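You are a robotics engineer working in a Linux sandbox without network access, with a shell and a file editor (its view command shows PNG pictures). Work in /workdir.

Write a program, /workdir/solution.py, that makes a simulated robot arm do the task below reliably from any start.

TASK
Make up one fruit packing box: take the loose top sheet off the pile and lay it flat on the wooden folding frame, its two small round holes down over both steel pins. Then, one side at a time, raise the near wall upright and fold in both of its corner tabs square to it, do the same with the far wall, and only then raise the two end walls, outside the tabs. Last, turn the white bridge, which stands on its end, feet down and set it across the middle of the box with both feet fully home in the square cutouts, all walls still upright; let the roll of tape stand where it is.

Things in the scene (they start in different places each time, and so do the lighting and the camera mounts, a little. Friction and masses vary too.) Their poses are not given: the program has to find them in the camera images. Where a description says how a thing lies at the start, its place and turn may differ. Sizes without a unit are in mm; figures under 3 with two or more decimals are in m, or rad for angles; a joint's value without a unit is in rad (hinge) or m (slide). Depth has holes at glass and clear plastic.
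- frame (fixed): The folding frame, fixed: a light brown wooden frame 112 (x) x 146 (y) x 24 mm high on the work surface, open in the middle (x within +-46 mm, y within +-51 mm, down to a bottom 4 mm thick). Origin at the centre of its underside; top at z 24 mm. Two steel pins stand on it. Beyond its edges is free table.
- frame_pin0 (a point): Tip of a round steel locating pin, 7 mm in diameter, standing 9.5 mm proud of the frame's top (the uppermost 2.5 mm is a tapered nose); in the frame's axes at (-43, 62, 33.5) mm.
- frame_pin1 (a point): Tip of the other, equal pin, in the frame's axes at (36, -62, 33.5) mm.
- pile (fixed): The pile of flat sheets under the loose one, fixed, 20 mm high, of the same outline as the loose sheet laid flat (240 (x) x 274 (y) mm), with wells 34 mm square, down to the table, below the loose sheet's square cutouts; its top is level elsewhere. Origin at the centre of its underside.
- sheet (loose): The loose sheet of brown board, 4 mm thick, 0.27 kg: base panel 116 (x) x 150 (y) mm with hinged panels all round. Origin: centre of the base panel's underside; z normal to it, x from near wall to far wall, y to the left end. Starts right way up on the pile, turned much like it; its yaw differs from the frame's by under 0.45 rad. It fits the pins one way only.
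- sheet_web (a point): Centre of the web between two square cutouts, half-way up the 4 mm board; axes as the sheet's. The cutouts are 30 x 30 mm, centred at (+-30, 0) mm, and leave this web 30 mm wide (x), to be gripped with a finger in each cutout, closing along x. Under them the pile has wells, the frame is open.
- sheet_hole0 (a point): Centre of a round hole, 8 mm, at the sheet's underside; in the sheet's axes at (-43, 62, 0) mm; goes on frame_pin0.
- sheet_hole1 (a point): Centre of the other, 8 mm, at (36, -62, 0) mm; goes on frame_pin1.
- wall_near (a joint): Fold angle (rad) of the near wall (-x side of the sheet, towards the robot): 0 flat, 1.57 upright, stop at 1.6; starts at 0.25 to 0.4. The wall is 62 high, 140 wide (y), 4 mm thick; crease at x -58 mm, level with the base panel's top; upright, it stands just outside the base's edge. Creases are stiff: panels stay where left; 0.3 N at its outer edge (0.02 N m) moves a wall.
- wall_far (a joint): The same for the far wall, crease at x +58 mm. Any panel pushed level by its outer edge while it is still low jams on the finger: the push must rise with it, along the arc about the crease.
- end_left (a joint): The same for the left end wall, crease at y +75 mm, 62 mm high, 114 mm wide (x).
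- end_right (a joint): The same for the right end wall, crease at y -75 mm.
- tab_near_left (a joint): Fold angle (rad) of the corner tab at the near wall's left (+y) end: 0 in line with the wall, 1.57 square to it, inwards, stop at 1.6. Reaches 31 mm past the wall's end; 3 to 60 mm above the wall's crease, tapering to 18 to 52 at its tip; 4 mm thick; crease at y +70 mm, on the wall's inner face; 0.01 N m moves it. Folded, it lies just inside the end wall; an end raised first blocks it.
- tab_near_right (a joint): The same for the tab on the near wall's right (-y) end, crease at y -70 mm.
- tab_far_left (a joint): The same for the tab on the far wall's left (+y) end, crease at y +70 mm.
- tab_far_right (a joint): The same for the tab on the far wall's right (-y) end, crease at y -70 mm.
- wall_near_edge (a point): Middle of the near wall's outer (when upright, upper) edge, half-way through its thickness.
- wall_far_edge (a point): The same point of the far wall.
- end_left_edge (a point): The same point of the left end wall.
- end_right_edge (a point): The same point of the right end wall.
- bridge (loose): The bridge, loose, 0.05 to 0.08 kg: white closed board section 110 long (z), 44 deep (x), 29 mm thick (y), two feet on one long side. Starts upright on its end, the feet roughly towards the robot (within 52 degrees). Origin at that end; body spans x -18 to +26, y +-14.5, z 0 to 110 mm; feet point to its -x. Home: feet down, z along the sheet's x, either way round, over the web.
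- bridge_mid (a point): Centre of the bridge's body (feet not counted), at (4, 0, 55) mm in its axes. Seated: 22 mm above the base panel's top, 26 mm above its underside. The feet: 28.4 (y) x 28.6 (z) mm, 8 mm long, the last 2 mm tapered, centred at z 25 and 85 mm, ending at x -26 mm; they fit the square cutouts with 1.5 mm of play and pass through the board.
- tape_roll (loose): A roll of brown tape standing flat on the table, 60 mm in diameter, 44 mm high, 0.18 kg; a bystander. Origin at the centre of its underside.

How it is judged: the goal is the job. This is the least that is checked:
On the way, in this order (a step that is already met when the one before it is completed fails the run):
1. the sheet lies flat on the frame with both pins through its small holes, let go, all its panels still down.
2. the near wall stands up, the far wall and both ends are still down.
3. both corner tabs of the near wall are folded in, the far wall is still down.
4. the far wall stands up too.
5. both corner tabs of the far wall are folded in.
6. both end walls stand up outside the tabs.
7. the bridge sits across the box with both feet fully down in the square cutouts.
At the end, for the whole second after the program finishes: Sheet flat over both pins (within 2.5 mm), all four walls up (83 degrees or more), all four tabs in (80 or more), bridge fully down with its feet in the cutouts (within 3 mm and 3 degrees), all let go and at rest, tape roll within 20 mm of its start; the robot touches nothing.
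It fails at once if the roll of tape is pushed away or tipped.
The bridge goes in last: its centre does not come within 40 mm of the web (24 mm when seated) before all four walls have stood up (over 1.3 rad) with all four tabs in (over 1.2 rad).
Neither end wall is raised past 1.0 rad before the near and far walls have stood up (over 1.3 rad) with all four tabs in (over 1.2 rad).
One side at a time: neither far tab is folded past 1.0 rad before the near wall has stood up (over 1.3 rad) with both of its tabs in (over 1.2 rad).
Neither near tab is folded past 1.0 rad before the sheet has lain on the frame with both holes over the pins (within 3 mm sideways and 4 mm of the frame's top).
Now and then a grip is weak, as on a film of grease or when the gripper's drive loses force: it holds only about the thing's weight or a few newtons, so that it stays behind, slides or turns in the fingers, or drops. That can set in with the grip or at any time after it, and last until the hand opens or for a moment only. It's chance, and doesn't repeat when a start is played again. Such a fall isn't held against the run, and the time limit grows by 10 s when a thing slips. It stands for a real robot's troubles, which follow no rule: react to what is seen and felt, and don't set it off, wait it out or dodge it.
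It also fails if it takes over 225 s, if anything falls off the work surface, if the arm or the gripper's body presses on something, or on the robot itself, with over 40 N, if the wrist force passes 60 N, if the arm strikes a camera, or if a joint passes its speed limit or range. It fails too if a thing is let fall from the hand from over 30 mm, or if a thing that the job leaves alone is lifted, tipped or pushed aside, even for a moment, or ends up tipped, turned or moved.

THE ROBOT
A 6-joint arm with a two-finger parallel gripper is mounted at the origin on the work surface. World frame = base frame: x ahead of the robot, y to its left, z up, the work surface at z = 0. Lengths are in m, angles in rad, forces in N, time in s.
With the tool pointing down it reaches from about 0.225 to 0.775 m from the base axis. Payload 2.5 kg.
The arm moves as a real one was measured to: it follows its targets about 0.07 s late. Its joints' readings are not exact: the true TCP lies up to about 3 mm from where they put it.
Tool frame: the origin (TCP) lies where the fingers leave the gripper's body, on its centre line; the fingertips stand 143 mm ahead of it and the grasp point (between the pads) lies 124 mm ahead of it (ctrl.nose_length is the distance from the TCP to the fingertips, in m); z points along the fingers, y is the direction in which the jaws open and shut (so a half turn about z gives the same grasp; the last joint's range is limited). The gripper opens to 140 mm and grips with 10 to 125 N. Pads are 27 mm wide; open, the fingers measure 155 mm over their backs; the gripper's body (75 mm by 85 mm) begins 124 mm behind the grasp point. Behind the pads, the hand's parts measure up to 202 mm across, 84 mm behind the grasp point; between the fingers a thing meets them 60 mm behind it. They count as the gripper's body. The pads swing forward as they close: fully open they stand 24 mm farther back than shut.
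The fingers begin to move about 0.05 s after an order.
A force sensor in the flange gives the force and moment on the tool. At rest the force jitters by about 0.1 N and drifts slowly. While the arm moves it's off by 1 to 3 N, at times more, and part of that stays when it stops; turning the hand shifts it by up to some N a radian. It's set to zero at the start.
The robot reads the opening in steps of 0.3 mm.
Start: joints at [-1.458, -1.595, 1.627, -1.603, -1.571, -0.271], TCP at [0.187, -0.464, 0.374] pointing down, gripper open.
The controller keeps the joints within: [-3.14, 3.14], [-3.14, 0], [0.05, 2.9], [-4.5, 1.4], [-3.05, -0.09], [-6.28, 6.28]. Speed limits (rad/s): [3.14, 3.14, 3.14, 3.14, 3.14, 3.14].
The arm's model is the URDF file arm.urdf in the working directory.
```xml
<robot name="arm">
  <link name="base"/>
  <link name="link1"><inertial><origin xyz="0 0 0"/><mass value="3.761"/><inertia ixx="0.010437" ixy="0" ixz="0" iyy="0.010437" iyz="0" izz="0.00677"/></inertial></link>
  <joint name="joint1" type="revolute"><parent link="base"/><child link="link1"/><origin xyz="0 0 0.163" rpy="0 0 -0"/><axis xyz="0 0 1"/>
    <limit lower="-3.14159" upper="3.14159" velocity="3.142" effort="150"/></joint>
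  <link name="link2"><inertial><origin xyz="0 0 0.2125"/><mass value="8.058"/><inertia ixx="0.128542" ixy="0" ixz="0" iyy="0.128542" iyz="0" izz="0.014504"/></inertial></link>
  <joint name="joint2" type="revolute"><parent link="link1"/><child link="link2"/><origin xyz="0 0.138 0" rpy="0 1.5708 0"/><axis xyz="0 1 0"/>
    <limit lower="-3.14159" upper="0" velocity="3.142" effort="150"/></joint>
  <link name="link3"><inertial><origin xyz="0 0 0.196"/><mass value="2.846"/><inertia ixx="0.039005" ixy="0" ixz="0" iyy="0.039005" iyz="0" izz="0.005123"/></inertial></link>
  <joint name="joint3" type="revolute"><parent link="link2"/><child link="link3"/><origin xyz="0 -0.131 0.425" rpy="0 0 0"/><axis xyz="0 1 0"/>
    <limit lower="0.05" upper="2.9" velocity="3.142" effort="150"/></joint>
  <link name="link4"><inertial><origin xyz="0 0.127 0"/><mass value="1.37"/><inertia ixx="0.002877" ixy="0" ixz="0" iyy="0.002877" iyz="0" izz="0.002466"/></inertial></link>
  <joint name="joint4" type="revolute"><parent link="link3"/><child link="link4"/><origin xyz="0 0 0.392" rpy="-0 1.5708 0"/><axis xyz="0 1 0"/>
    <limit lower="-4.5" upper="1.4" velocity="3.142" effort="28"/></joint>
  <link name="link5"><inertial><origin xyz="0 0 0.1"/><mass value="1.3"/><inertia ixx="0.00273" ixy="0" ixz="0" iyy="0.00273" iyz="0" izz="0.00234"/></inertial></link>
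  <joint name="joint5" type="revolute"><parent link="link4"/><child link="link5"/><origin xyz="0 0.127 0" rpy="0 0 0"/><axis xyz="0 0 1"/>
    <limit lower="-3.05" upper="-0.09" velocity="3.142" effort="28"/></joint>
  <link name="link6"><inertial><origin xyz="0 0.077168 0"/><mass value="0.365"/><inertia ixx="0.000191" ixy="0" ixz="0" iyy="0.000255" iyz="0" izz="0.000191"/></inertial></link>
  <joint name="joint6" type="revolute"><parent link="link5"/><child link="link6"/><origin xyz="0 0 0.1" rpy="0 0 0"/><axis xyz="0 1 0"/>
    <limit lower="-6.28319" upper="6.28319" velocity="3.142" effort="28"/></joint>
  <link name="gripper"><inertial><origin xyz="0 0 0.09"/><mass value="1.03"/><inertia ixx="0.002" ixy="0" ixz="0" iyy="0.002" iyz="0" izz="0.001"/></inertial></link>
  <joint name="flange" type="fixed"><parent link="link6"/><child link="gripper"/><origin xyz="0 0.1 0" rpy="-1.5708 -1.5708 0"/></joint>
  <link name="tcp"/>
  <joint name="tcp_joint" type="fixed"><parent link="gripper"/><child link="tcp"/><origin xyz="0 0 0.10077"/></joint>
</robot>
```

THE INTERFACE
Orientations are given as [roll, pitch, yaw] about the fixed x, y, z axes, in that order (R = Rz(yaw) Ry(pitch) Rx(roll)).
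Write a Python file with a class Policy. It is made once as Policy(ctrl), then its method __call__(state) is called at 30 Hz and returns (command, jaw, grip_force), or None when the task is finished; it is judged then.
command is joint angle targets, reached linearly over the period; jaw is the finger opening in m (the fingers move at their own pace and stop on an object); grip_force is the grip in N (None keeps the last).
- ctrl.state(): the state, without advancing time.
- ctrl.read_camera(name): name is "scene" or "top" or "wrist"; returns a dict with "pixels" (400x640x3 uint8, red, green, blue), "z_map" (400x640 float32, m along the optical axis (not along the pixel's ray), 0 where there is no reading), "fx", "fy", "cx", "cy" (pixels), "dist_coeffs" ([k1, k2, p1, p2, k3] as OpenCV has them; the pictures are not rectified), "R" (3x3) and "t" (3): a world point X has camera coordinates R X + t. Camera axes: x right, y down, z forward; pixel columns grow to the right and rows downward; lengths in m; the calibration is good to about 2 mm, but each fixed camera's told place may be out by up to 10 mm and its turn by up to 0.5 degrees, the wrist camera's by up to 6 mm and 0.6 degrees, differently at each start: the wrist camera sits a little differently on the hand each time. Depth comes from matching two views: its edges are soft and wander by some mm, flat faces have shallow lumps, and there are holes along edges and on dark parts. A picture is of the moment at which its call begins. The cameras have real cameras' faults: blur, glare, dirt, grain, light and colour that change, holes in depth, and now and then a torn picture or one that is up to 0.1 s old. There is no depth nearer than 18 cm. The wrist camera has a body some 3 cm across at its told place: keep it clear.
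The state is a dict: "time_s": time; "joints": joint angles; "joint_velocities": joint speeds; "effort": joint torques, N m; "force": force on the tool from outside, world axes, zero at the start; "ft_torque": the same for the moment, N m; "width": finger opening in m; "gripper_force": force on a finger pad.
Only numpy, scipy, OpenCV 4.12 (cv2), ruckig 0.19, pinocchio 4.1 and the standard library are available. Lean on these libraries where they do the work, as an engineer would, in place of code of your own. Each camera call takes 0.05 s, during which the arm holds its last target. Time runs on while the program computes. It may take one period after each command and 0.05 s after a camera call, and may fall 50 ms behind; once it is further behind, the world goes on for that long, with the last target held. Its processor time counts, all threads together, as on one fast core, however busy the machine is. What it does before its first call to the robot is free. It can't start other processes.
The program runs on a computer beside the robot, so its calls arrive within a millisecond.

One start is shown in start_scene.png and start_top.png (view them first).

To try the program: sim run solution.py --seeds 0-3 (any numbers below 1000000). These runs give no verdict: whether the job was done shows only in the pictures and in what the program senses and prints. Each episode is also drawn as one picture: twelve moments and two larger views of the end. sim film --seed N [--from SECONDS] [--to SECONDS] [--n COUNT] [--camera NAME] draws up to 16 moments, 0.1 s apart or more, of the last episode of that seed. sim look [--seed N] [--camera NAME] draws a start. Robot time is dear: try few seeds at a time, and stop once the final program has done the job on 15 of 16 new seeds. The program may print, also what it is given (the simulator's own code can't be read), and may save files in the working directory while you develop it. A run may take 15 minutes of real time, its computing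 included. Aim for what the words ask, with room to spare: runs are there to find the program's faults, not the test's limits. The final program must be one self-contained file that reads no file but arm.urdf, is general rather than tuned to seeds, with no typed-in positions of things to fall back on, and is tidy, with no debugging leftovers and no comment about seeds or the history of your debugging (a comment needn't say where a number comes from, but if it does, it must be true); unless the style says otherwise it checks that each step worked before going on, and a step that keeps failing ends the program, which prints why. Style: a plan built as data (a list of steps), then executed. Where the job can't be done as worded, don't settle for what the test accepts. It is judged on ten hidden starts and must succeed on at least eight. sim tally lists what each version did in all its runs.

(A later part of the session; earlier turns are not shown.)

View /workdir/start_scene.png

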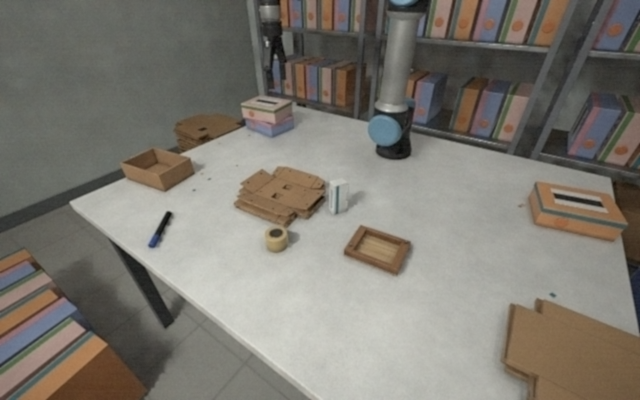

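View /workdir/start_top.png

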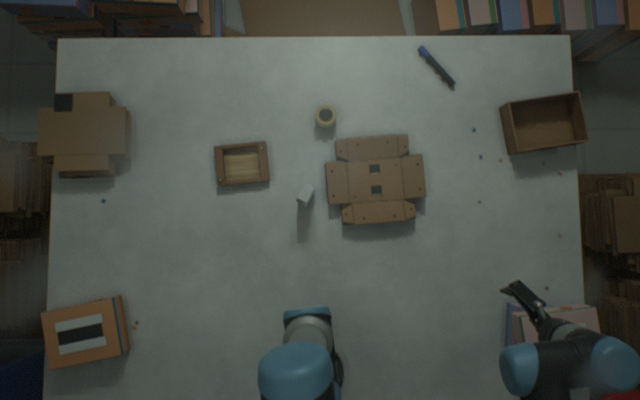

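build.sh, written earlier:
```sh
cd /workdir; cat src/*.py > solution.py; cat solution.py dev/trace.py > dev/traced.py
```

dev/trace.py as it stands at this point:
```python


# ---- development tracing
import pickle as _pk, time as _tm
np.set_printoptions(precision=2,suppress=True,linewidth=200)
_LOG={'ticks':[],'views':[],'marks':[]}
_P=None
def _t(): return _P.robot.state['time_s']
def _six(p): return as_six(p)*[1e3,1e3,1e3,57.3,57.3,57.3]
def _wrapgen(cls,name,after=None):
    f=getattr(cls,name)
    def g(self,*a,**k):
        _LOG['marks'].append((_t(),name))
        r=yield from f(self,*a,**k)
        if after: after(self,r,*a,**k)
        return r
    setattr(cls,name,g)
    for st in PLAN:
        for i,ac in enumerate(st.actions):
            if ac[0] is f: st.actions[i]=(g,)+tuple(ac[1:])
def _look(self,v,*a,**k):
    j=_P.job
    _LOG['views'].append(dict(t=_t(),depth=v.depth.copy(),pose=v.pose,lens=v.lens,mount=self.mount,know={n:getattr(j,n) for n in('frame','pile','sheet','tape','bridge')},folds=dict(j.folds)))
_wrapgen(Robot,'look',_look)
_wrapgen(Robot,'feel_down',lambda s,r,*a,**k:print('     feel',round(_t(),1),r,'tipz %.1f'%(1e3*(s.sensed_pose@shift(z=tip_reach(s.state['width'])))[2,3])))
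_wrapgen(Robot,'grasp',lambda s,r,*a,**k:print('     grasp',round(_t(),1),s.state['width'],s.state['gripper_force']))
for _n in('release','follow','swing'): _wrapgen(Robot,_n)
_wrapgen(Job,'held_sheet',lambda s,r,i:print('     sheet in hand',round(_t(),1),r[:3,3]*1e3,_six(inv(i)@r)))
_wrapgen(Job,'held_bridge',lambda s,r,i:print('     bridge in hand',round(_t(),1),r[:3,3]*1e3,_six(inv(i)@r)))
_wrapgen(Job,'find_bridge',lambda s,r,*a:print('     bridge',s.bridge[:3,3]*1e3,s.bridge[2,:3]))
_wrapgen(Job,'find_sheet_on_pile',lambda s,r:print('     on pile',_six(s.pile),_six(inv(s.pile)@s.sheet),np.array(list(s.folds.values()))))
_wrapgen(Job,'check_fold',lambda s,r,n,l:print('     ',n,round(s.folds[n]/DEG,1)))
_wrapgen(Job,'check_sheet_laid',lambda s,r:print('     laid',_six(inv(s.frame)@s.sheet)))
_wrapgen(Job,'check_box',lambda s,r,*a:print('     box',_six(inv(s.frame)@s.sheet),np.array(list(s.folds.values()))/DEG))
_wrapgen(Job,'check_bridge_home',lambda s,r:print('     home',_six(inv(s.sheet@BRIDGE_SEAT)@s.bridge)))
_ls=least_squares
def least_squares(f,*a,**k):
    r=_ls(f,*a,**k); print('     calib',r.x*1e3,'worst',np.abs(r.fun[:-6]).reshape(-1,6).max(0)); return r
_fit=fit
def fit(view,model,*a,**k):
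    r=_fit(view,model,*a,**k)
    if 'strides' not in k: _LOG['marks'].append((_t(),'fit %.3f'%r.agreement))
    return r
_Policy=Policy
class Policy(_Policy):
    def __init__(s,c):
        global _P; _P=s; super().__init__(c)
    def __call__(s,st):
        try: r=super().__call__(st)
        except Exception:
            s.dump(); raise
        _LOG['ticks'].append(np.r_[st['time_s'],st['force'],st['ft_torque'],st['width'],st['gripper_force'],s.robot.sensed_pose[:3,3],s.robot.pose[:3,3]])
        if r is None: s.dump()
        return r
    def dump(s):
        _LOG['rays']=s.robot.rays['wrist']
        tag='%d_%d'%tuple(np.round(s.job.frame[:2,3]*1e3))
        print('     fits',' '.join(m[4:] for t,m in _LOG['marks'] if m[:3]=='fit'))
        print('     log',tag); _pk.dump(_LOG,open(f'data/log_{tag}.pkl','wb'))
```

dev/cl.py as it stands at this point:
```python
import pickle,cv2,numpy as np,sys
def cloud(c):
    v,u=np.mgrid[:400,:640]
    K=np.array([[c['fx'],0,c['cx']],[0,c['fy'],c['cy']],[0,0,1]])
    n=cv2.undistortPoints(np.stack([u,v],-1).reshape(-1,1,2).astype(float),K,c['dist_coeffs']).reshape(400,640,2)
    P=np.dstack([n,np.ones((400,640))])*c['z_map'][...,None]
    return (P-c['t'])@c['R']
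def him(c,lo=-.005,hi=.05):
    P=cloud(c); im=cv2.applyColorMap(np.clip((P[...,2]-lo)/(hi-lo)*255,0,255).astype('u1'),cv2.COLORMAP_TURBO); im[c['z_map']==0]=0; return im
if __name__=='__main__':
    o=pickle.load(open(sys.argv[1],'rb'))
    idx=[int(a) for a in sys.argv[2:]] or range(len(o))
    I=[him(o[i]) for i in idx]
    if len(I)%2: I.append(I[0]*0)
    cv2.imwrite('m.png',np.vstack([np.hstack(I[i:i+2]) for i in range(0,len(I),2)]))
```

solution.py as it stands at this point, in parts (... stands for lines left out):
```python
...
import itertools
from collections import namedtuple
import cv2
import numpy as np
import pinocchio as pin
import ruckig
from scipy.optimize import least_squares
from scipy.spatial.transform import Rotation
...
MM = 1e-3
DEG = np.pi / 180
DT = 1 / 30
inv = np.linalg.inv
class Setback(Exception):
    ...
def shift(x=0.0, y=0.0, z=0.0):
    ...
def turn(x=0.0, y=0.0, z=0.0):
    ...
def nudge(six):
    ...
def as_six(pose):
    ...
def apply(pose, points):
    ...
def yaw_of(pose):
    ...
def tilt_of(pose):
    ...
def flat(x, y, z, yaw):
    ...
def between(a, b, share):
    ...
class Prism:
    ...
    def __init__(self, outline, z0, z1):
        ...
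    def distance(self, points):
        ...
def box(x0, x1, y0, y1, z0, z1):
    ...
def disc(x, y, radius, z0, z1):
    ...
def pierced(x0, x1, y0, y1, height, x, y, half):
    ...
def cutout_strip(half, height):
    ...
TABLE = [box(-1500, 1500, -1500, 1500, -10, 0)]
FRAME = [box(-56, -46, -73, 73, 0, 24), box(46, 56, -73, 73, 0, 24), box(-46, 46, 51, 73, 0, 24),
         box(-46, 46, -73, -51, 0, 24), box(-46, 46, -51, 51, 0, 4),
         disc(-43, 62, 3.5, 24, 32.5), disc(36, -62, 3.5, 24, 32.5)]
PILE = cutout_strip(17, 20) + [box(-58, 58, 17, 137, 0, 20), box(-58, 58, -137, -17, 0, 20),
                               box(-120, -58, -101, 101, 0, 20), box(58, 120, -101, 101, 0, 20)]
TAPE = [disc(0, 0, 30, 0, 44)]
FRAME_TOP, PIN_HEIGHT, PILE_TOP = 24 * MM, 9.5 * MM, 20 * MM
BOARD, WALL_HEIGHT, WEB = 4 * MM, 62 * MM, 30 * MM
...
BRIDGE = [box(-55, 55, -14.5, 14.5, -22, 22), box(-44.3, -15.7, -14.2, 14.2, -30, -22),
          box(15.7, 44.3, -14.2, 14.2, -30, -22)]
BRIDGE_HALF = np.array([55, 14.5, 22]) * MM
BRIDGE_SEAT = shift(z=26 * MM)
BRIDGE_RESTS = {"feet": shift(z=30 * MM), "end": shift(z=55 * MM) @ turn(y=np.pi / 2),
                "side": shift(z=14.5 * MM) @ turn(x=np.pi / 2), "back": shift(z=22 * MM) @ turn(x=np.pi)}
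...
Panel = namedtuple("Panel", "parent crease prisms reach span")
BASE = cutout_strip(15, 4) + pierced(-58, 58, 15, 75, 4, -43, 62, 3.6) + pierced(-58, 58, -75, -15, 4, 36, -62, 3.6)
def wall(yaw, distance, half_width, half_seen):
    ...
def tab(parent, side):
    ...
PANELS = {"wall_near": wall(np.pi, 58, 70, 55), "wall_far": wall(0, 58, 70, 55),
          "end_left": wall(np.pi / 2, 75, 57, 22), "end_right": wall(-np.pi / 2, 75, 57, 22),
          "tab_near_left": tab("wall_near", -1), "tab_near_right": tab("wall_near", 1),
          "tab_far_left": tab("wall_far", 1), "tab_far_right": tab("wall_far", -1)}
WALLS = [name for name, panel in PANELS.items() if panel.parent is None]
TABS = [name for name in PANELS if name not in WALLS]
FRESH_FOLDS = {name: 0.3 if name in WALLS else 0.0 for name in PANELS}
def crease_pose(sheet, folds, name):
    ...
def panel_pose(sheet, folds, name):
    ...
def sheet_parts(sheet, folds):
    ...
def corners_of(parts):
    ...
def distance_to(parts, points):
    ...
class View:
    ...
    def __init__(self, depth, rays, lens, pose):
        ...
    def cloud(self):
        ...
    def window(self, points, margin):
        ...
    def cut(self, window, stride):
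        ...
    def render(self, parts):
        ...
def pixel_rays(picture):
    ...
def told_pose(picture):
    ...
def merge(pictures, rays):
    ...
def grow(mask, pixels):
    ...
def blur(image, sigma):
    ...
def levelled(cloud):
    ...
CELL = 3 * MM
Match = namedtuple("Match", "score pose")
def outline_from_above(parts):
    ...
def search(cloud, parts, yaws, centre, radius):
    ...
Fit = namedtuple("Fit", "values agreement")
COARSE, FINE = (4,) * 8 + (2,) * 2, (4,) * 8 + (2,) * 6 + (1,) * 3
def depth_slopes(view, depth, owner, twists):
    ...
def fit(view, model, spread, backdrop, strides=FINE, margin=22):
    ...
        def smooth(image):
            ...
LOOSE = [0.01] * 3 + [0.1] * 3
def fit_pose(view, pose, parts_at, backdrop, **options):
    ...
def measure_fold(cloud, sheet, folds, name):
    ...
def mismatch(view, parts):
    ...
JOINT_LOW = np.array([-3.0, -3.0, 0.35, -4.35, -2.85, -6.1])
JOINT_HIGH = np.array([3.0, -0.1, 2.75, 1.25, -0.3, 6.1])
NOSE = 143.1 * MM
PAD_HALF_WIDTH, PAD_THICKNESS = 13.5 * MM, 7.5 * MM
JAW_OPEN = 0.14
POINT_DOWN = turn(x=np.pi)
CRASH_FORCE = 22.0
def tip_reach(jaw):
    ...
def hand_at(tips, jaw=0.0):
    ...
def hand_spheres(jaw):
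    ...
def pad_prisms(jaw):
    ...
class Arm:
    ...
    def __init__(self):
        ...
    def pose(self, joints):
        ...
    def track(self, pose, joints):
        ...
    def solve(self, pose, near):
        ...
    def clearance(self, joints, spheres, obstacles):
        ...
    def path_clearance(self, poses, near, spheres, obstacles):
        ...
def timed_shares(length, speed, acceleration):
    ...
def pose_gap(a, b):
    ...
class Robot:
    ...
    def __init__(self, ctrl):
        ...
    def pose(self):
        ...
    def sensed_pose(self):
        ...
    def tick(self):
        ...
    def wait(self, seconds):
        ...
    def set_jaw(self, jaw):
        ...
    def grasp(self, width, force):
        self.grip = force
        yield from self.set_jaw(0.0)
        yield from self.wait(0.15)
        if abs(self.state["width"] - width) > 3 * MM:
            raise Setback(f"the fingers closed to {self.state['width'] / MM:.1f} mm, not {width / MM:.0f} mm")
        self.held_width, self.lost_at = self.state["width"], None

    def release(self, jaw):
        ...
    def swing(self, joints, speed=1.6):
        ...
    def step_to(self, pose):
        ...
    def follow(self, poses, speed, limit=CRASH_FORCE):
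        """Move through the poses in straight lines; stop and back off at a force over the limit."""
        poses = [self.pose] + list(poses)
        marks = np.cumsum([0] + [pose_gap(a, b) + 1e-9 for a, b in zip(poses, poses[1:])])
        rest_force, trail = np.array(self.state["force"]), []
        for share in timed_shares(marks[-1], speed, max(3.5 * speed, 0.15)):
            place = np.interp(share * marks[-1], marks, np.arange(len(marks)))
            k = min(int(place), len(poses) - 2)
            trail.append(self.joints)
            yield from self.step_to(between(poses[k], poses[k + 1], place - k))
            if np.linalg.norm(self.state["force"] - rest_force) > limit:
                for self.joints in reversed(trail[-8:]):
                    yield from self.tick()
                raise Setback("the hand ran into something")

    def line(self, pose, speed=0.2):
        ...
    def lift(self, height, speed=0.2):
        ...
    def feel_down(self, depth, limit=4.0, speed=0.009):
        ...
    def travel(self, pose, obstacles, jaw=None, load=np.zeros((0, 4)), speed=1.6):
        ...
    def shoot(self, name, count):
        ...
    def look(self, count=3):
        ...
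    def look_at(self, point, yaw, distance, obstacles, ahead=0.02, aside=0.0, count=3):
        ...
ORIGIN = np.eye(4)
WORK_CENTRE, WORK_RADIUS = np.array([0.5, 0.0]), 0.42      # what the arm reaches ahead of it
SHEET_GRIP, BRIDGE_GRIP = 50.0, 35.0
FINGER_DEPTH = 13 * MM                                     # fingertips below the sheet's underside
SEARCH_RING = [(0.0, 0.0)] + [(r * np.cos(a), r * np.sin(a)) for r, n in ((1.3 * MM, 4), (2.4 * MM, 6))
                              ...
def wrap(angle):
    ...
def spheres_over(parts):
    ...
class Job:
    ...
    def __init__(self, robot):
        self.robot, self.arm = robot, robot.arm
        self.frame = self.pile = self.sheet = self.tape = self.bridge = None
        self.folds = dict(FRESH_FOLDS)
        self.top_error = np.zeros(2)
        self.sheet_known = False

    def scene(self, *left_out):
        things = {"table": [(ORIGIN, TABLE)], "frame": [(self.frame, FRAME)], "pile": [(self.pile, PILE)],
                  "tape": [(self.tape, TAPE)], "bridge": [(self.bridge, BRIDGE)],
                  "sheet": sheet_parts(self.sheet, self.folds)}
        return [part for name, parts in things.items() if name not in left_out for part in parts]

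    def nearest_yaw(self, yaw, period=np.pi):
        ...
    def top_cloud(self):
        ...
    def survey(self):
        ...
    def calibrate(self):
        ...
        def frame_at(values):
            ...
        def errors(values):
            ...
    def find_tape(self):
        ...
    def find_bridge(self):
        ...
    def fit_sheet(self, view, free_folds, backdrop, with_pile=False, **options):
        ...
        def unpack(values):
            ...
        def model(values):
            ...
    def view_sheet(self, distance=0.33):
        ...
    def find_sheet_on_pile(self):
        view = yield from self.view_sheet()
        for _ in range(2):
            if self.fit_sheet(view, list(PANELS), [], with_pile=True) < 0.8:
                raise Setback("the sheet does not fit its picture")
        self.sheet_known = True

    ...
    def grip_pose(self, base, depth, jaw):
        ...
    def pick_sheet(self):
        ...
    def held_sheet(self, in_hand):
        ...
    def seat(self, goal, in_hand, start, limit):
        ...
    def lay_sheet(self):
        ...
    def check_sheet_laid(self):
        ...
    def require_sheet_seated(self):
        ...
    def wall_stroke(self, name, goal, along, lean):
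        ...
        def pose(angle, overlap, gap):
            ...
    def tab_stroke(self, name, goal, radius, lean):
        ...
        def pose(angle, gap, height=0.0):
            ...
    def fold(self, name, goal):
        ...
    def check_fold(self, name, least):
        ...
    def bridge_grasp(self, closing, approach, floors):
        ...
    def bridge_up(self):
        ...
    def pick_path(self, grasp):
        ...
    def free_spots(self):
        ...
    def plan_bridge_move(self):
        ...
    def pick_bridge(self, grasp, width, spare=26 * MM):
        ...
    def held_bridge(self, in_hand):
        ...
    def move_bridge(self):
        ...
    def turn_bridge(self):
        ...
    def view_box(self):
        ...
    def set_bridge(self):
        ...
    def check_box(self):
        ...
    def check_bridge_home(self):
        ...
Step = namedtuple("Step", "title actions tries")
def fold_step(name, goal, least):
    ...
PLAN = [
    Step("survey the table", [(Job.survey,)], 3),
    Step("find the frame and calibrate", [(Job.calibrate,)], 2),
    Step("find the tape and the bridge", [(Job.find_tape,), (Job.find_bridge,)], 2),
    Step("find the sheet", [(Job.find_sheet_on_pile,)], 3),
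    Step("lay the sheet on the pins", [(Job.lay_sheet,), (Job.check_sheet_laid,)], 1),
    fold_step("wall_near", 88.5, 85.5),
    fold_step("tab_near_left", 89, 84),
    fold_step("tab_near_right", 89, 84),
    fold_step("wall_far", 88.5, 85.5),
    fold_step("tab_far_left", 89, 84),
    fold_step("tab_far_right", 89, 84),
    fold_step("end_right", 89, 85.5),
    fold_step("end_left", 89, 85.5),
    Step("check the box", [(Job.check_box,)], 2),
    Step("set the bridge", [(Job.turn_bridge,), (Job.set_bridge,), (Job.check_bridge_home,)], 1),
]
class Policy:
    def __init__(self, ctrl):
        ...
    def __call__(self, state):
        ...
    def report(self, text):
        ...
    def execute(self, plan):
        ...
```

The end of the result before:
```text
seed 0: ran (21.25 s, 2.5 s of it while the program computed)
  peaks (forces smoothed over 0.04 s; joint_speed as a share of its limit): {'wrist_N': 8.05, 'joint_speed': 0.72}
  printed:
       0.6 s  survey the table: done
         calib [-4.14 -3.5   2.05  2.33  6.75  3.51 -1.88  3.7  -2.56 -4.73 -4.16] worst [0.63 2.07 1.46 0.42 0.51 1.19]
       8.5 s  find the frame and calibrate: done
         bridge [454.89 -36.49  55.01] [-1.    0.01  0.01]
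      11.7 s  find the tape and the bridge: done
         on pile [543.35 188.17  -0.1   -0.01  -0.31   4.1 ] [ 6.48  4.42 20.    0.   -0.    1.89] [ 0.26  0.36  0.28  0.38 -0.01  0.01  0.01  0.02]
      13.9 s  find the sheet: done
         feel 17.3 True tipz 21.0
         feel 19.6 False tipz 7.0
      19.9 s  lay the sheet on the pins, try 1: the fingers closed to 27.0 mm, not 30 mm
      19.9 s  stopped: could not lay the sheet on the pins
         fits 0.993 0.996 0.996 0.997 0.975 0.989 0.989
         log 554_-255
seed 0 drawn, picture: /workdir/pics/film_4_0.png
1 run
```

```bash
cd /workdir; cat > dev/lg.py <<'E'
import pickle,sys
exec(open('solution.py').read())
np.set_printoptions(precision=2,suppress=True,linewidth=200)
def load(tag): return pickle.load(open(f'data/log_{tag}.pkl','rb'))
def getv(L,k): d=L['views'][k]; return View(d['depth'],L['rays'],d['lens'],d['pose'])
def getjob(L,k):
    d=L['views'][min(k,len(L['views'])-1)]; j=Job.__new__(Job); j.__dict__.update(d['know']); j.folds=dict(d['folds']); return j
def vis(v,parts,g=25):
    d,_=v.render(parts); r=(v.depth-blur(d,1.2))*1e3
    im=cv2.applyColorMap(np.clip(r*g+128,0,255).astype('u1'),cv2.COLORMAP_TURBO); im[v.depth==0]=0; return im
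def hmap(v,hi=.11):
    h=apply(v.pose,v.rays*v.depth[...,None])[...,2]; im=cv2.applyColorMap(np.clip(h/hi*255+10,0,255).astype('u1'),cv2.COLORMAP_TURBO); im[v.depth==0]=0; return im
def sheetout(ims,f='m.png'):
    if len(ims)%2: ims=ims+[ims[0]*0]
    cv2.imwrite(f,np.vstack([np.hstack(ims[i:i+2]) for i in range(0,len(ims),2)]))
def plot(L,t0,t1,f='m2.png'):
    T=np.array(L['ticks']); T=T[(T[:,0]>=t0)&(T[:,0]<=t1)]; W=1500; out=[]
    for cols,sc,nm in (([1,2,3],1,'F'),([7],1e3,'width'),([8],1,'grip'),([11,14],1e3,'z')):
        im=np.full((230,W,3),255,'u1'); Y=T[:,cols]*sc; lo,hi=Y.min()-.5,Y.max()+.5
        for t,m in L['marks']:
            if t0<=t<=t1 and m not in('follow','swing'): x=int((t-t0)/(t1-t0)*W); cv2.line(im,(x,0),(x,230),(200,200,200)); nm=='grip' and cv2.putText(im,f'{m} {t:.0f}',(x,30+int(t*37)%170),0,.4,(0,0,0))
        for y in np.linspace(lo,hi,5): cv2.putText(im,f'{y:.1f}',(0,int(220-(y-lo)/(hi-lo)*210)+4),0,.4,(0,0,0))
        for y,c in zip(Y.T,[(0,0,255),(0,160,0),(255,0,0)]): cv2.polylines(im,[np.c_[(T[:,0]-t0)/(t1-t0)*W,220-(y-lo)/(hi-lo)*210].astype('i4')],0,c)
        cv2.putText(im,nm,(60,15),0,.5,(0,0,0)); out.append(im)
    cv2.imwrite(f,np.vstack(out))
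if __name__=='__main__':
    L=load(sys.argv[1])
    if sys.argv[2]=='p': plot(L,float(sys.argv[3]),float(sys.argv[4]))
    elif sys.argv[2]=='l': print([(k,round(v['t'],1)) for k,v in enumerate(L['views'])])
    else:
        ims=[]
        for k in map(int,sys.argv[3:]): ims+=[hmap(getv(L,k)),vis(getv(L,k),getjob(L,k+1).scene())]
        sheetout(ims)
E
python3 dev/lg.py 554_-255 p 14 20; cat > dev/t2.py <<'E'
exec(open('dev/lg.py').read().split("if __name__")[0])
L=load('554_-255'); v=getv(L,7); j=getjob(L,7); ims=[hmap(v,.05),vis(v,j.scene())]
for k in range(6):
    a=j.fit_sheet(v,list(PANELS),[],with_pile=True); print(a,as_six(inv(j.pile)@j.sheet)*1e3,np.array(list(j.folds.values())))
    if k in (1,5): ims.append(vis(v,j.scene()))
sheetout(ims)
E
python3 dev/t2.py
```

View /workdir/m.png

View /workdir/m2.png

```text
0.9894801662646893 [ 6.45  4.41 20.   -0.   -0.   32.02] [ 0.26  0.36  0.28  0.38 -0.01  0.01  0.01  0.02]
0.9893284079831717 [ 6.48  4.42 20.   -0.    0.   33.02] [ 0.26  0.36  0.28  0.38 -0.01  0.01  0.01  0.02]
0.9893791688045152 [ 6.48  4.44 20.   -0.   -0.   32.38] [ 0.26  0.36  0.28  0.38 -0.01  0.01  0.01  0.02]
0.9893797137140219 [ 6.5   4.45 20.   -0.   -0.   32.41] [ 0.26  0.36  0.28  0.38 -0.01  0.01  0.01  0.02]
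0.9894293924466339 [ 6.46  4.43 20.    0.   -0.   32.07] [ 0.26  0.36  0.28  0.38 -0.01  0.01  0.01  0.02]
0.9893273128431422 [ 6.48  4.43 20.   -0.   -0.   32.32] [ 0.26  0.36  0.28  0.38 -0.01  0.01  0.01  0.02]
```

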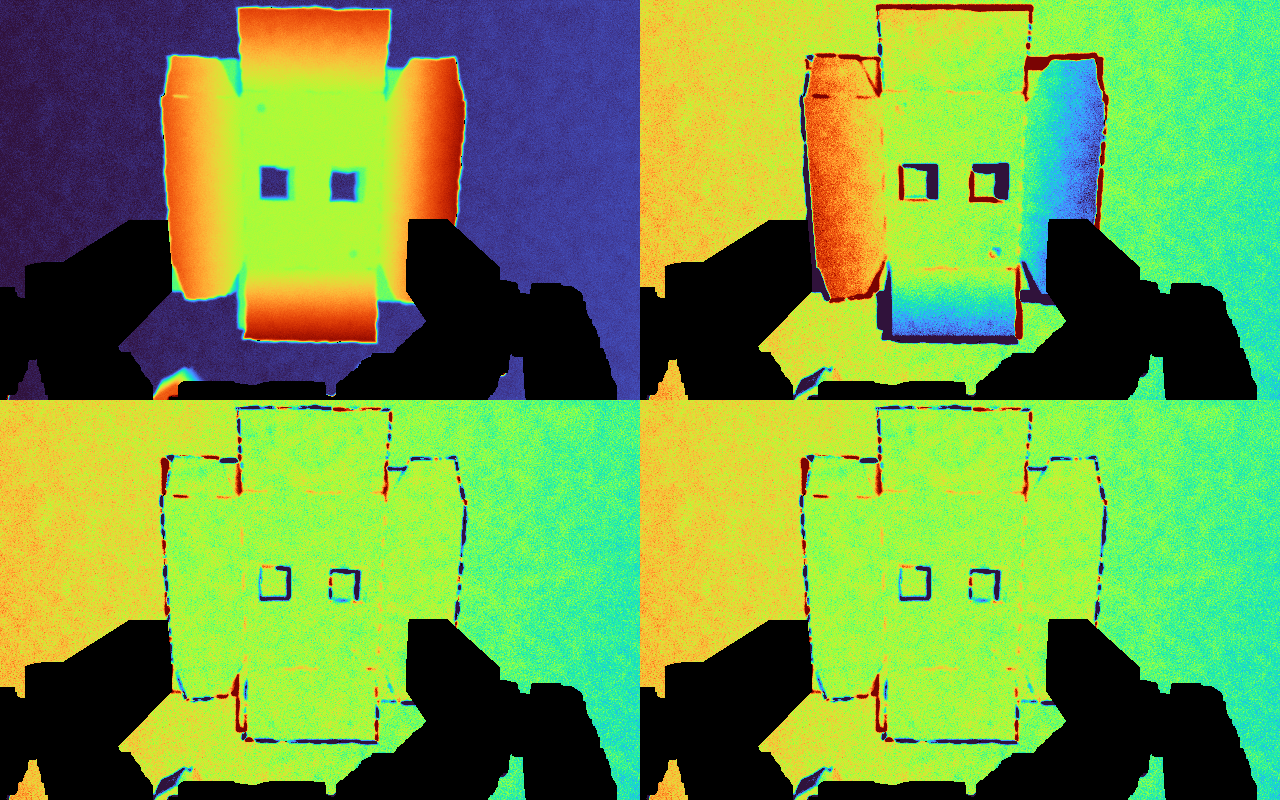

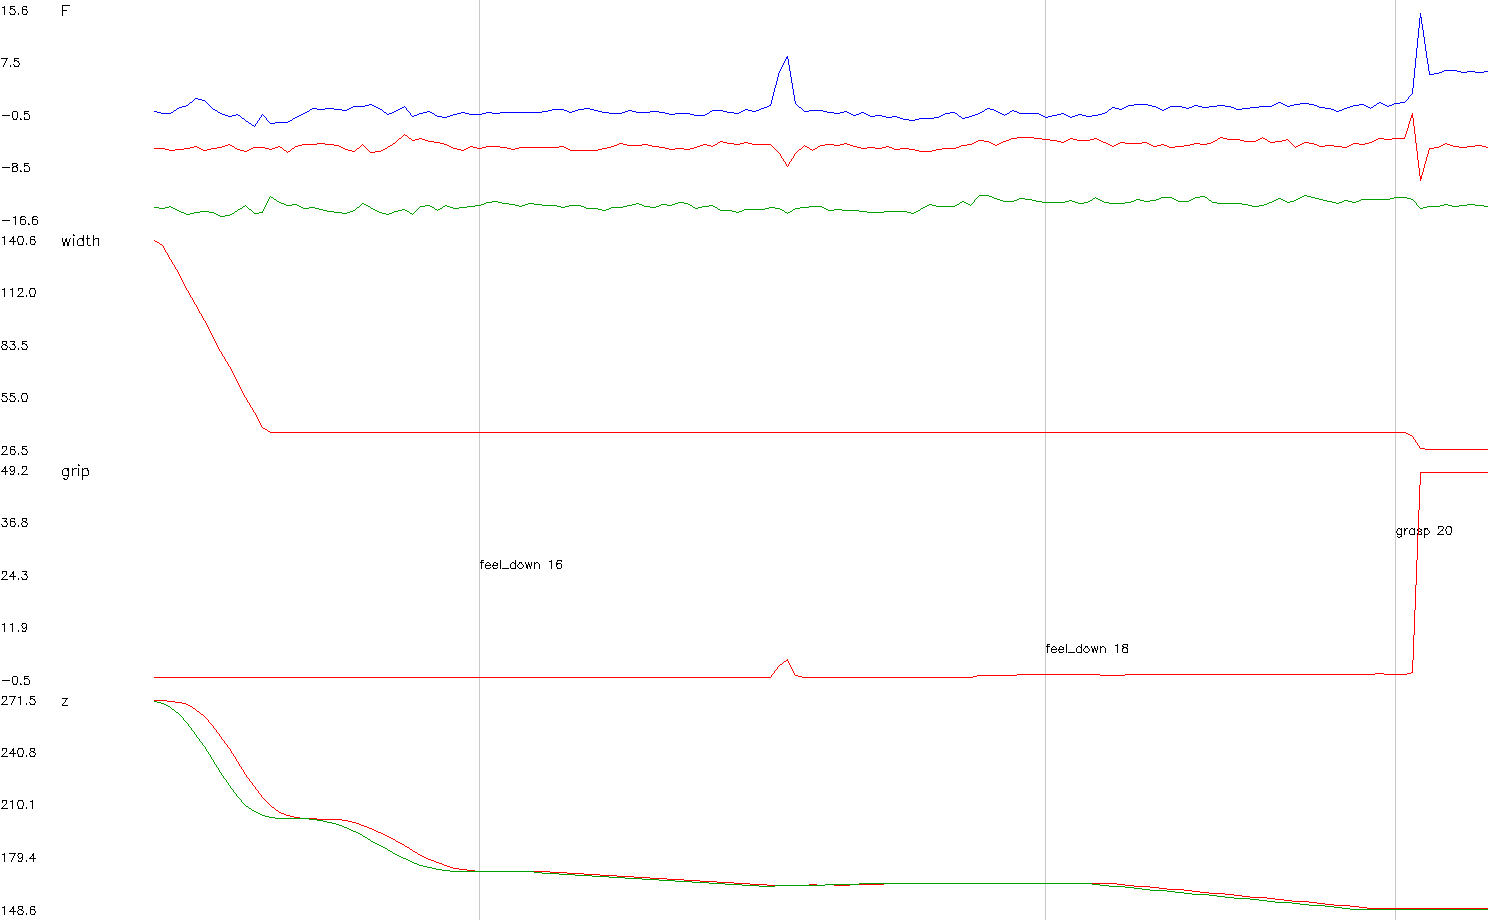

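```bash
cd /workdir; cat > dev/ed.py <<'E'
def rep(f,a,b):
    p=f'/workdir/src/{f}.py' if '/' not in f else f
    s=open(p).read(); assert s.count(a)==1,(s.count(a),a); open(p,'w').write(s.replace(a,b))
E
python3 - <<'E'
import sys; sys.path.insert(0,'dev')
from ed import rep
rep('20_shapes','TAPE = [','WELLS = cutout_strip(17, 20) + [box(-58, 58, 17, 30, 0, 20), box(-58, 58, -30, -17, 0, 20)]\nTAPE = [')
rep('50_job','''        self.sheet_known = True
''','''        pile, above = self.pile, sheet_parts(self.sheet, self.folds)[:1] + [(self.pile, TABLE)]
        wells = fit(view, lambda v: [(pile @ flat(v[0], v[1], 0, v[2]), WELLS)], [3 * MM, 3 * MM, 0.04], above, margin=0)
        self.pile = pile @ flat(*wells.values[:2], 0, wells.values[2])
''')
rep('50_job','''        self.sheet_known = False
''','')
rep('50_job','"table": [(ORIGIN, TABLE)]','"table": [(self.frame, TABLE)]')
rep('40_robot','- width) > 3 * MM','- width) > 5 * MM')
rep('40_robot','''        rest_force, trail = np.array(self.state["force"]), []''','''        forces, trail = [self.state["force"]], []''')
rep('40_robot','''            if np.linalg.norm(self.state["force"] - rest_force) > limit:''','''            forces.append(self.state["force"])
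            if np.linalg.norm(forces[-1] - np.median(forces[-25:-1], axis=0)) > limit:''')
rep('40_robot','''stop and back off at a force over the limit''','''stop and back off if the force jumps by limit''')
E
sh build.sh; sim run dev/traced.py --seeds 0
```

```text
seed 0: ran (126.76 s, 5.46 s of it while the program computed)
  peaks (forces smoothed over 0.04 s; joint_speed as a share of its limit): {'wrist_N': 13.28, 'joint_speed': 0.72}
  printed:
       0.6 s  survey the table: done
         calib [-4.14 -3.5   2.05  2.29  6.67  3.74 -1.87  3.69 -2.54 -4.71 -4.45] worst [0.76 2.15 1.44 0.37 0.53 1.22]
       8.6 s  find the frame and calibrate: done
         bridge [454.77 -36.22  55.01] [-1.    0.01 -0.  ]
      11.8 s  find the tape and the bridge: done
         on pile [541.58 187.25  -0.11  -0.01  -0.3    2.95] [ 8.16  5.34 20.    0.    0.    3.06] [ 0.26  0.36  0.28  0.38 -0.01  0.01  0.01  0.03]
      14.0 s  find the sheet: done
         feel 17.4 True tipz 21.0
         feel 19.8 False tipz 7.0
         grasp 20.1 0.02697 48.792395858763484
         sheet in hand 21.4 [  1.7   -0.11 129.74] [-0.19  1.7  -0.49 -0.05  0.03  0.27]
         sheet in hand 25.3 [  1.58  -0.13 129.76] [-0.02 -0.12 -0.03 -0.   -0.    0.01]
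         feel 28.3 True tipz 11.4
         laid [-0.02 -0.4  23.92 -0.06  0.07  0.02]
      30.5 s  lay the sheet on the pins: done
          wall_near 89.0
      38.2 s  fold wall_near: done
          tab_near_left 88.5
      44.7 s  fold tab_near_left: done
          tab_near_right 87.5
      51.9 s  fold tab_near_right: done
          wall_far 88.3
      59.8 s  fold wall_far: done
          tab_far_left 88.6
      68.9 s  fold tab_far_left: done
          tab_far_right 87.7
      75.9 s  fold tab_far_right: done
          end_right 89.1
      83.4 s  fold end_right: done
          end_left 89.0
      91.9 s  fold end_left: done
         box [ 0.05 -0.19 23.75 -0.06 -0.02 -0.01] [88.58 88.42 89.27 88.78 88.37 88.27 89.52 86.83]
      93.7 s  check the box: done
         bridge [454.87 -35.34  54.79] [-1.    0.02 -0.01]
         grasp 99.1 0.02813 34.87236142158508
         feel 107.0 True tipz 25.4
         bridge [393.02 -80.27  29.99] [-0.  0.  1.]
         grasp 113.2 0.02784 34.631293416023254
         bridge in hand 117.5 [  0.31   0.17 133.59] [ 0.31 -0.17  0.06 -0.99  0.01  0.03]
         bridge in hand 120.2 [  0.26   0.29 133.59] [-0.05 -0.11 -0.01  0.09  0.01 -0.04]
         feel 122.2 True tipz 41.5
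         box [ 0.39 -0.47 24.38 -0.    0.05 -0.02] [88.3  88.61 89.06 88.94 87.82 88.69 89.46 87.5 ]
         home [-0.53  0.41  0.01 -0.01 -0.03  0.1 ]
     125.2 s  set the bridge: done
         fits 0.993 0.995 0.997 0.997 0.975 0.990 0.990 0.531 0.975 0.969 0.978 0.995 0.974 0.982 0.989 0.984 0.992 0.990
         log 554_-255
seed 0 drawn, picture: /workdir/pics/film_5_0.png
1 run
```

View /workdir/pics/film_5_0.png

```bash
cd /workdir; python3 dev/lg.py 554_-255 l; python3 dev/lg.py 554_-255 p 19 53; python3 dev/lg.py 554_-255 v 9 11 12 23
```

View /workdir/m2.png

View /workdir/m.png

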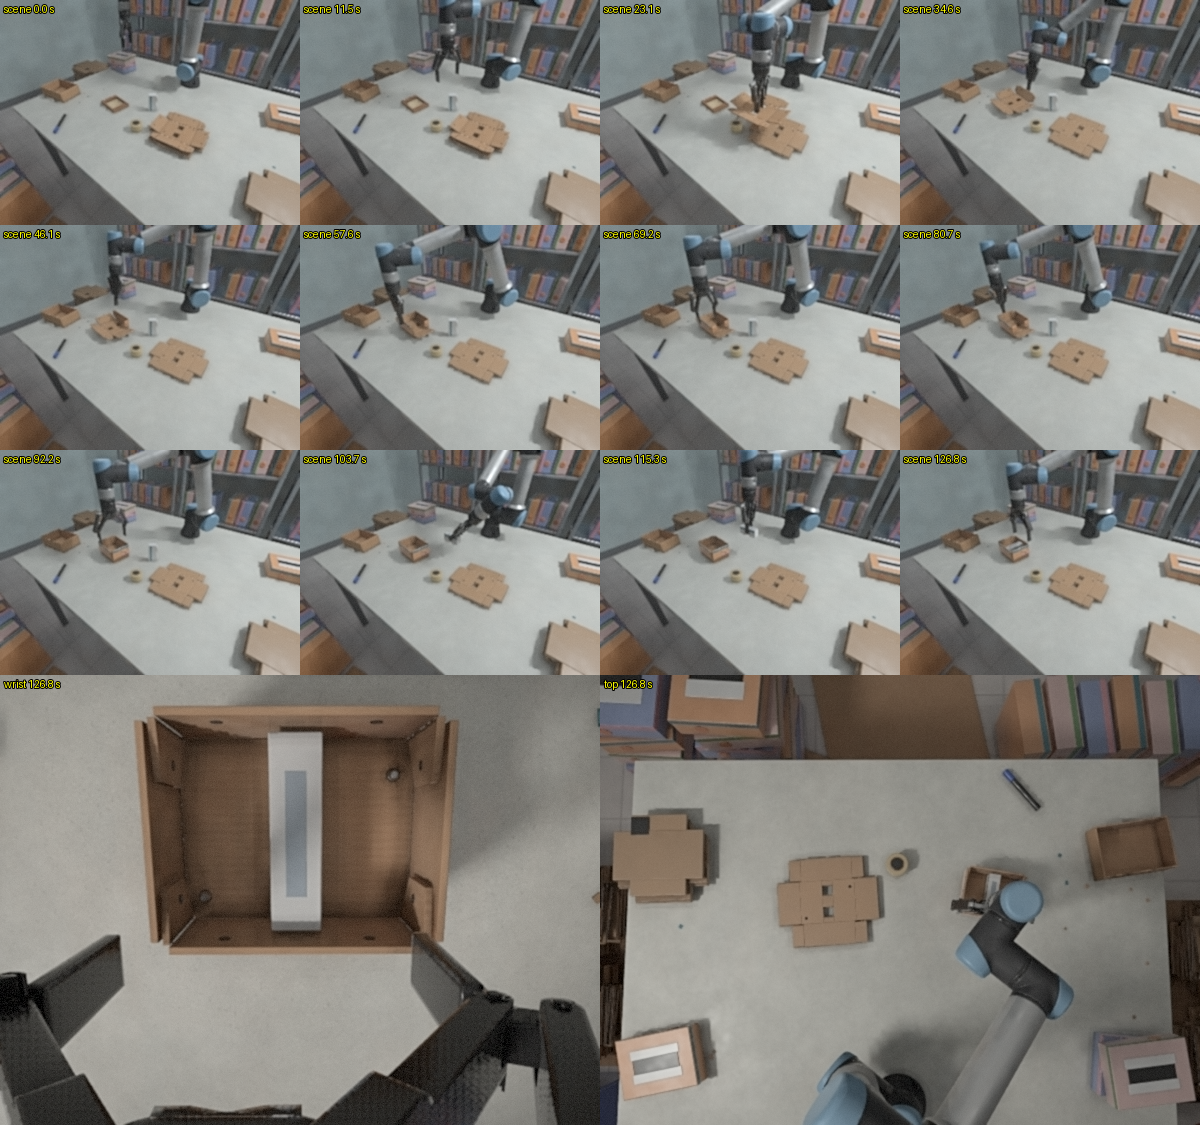

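```text
[(0, 0.4), (1, 3.4), (2, 5.3), (3, 6.7), (4, 8.6), (5, 10.2), (6, 11.8), (7, 14.0), (8, 21.4), (9, 25.3), (10, 30.5), (11, 38.2), (12, 44.7), (13, 51.9), (14, 59.8), (15, 68.9), (16, 75.9), (17, 83.4), (18, 91.9), (19, 93.7), (20, 95.5), (21, 110.1), (22, 117.5), (23, 120.2), (24, 125.2)]
```

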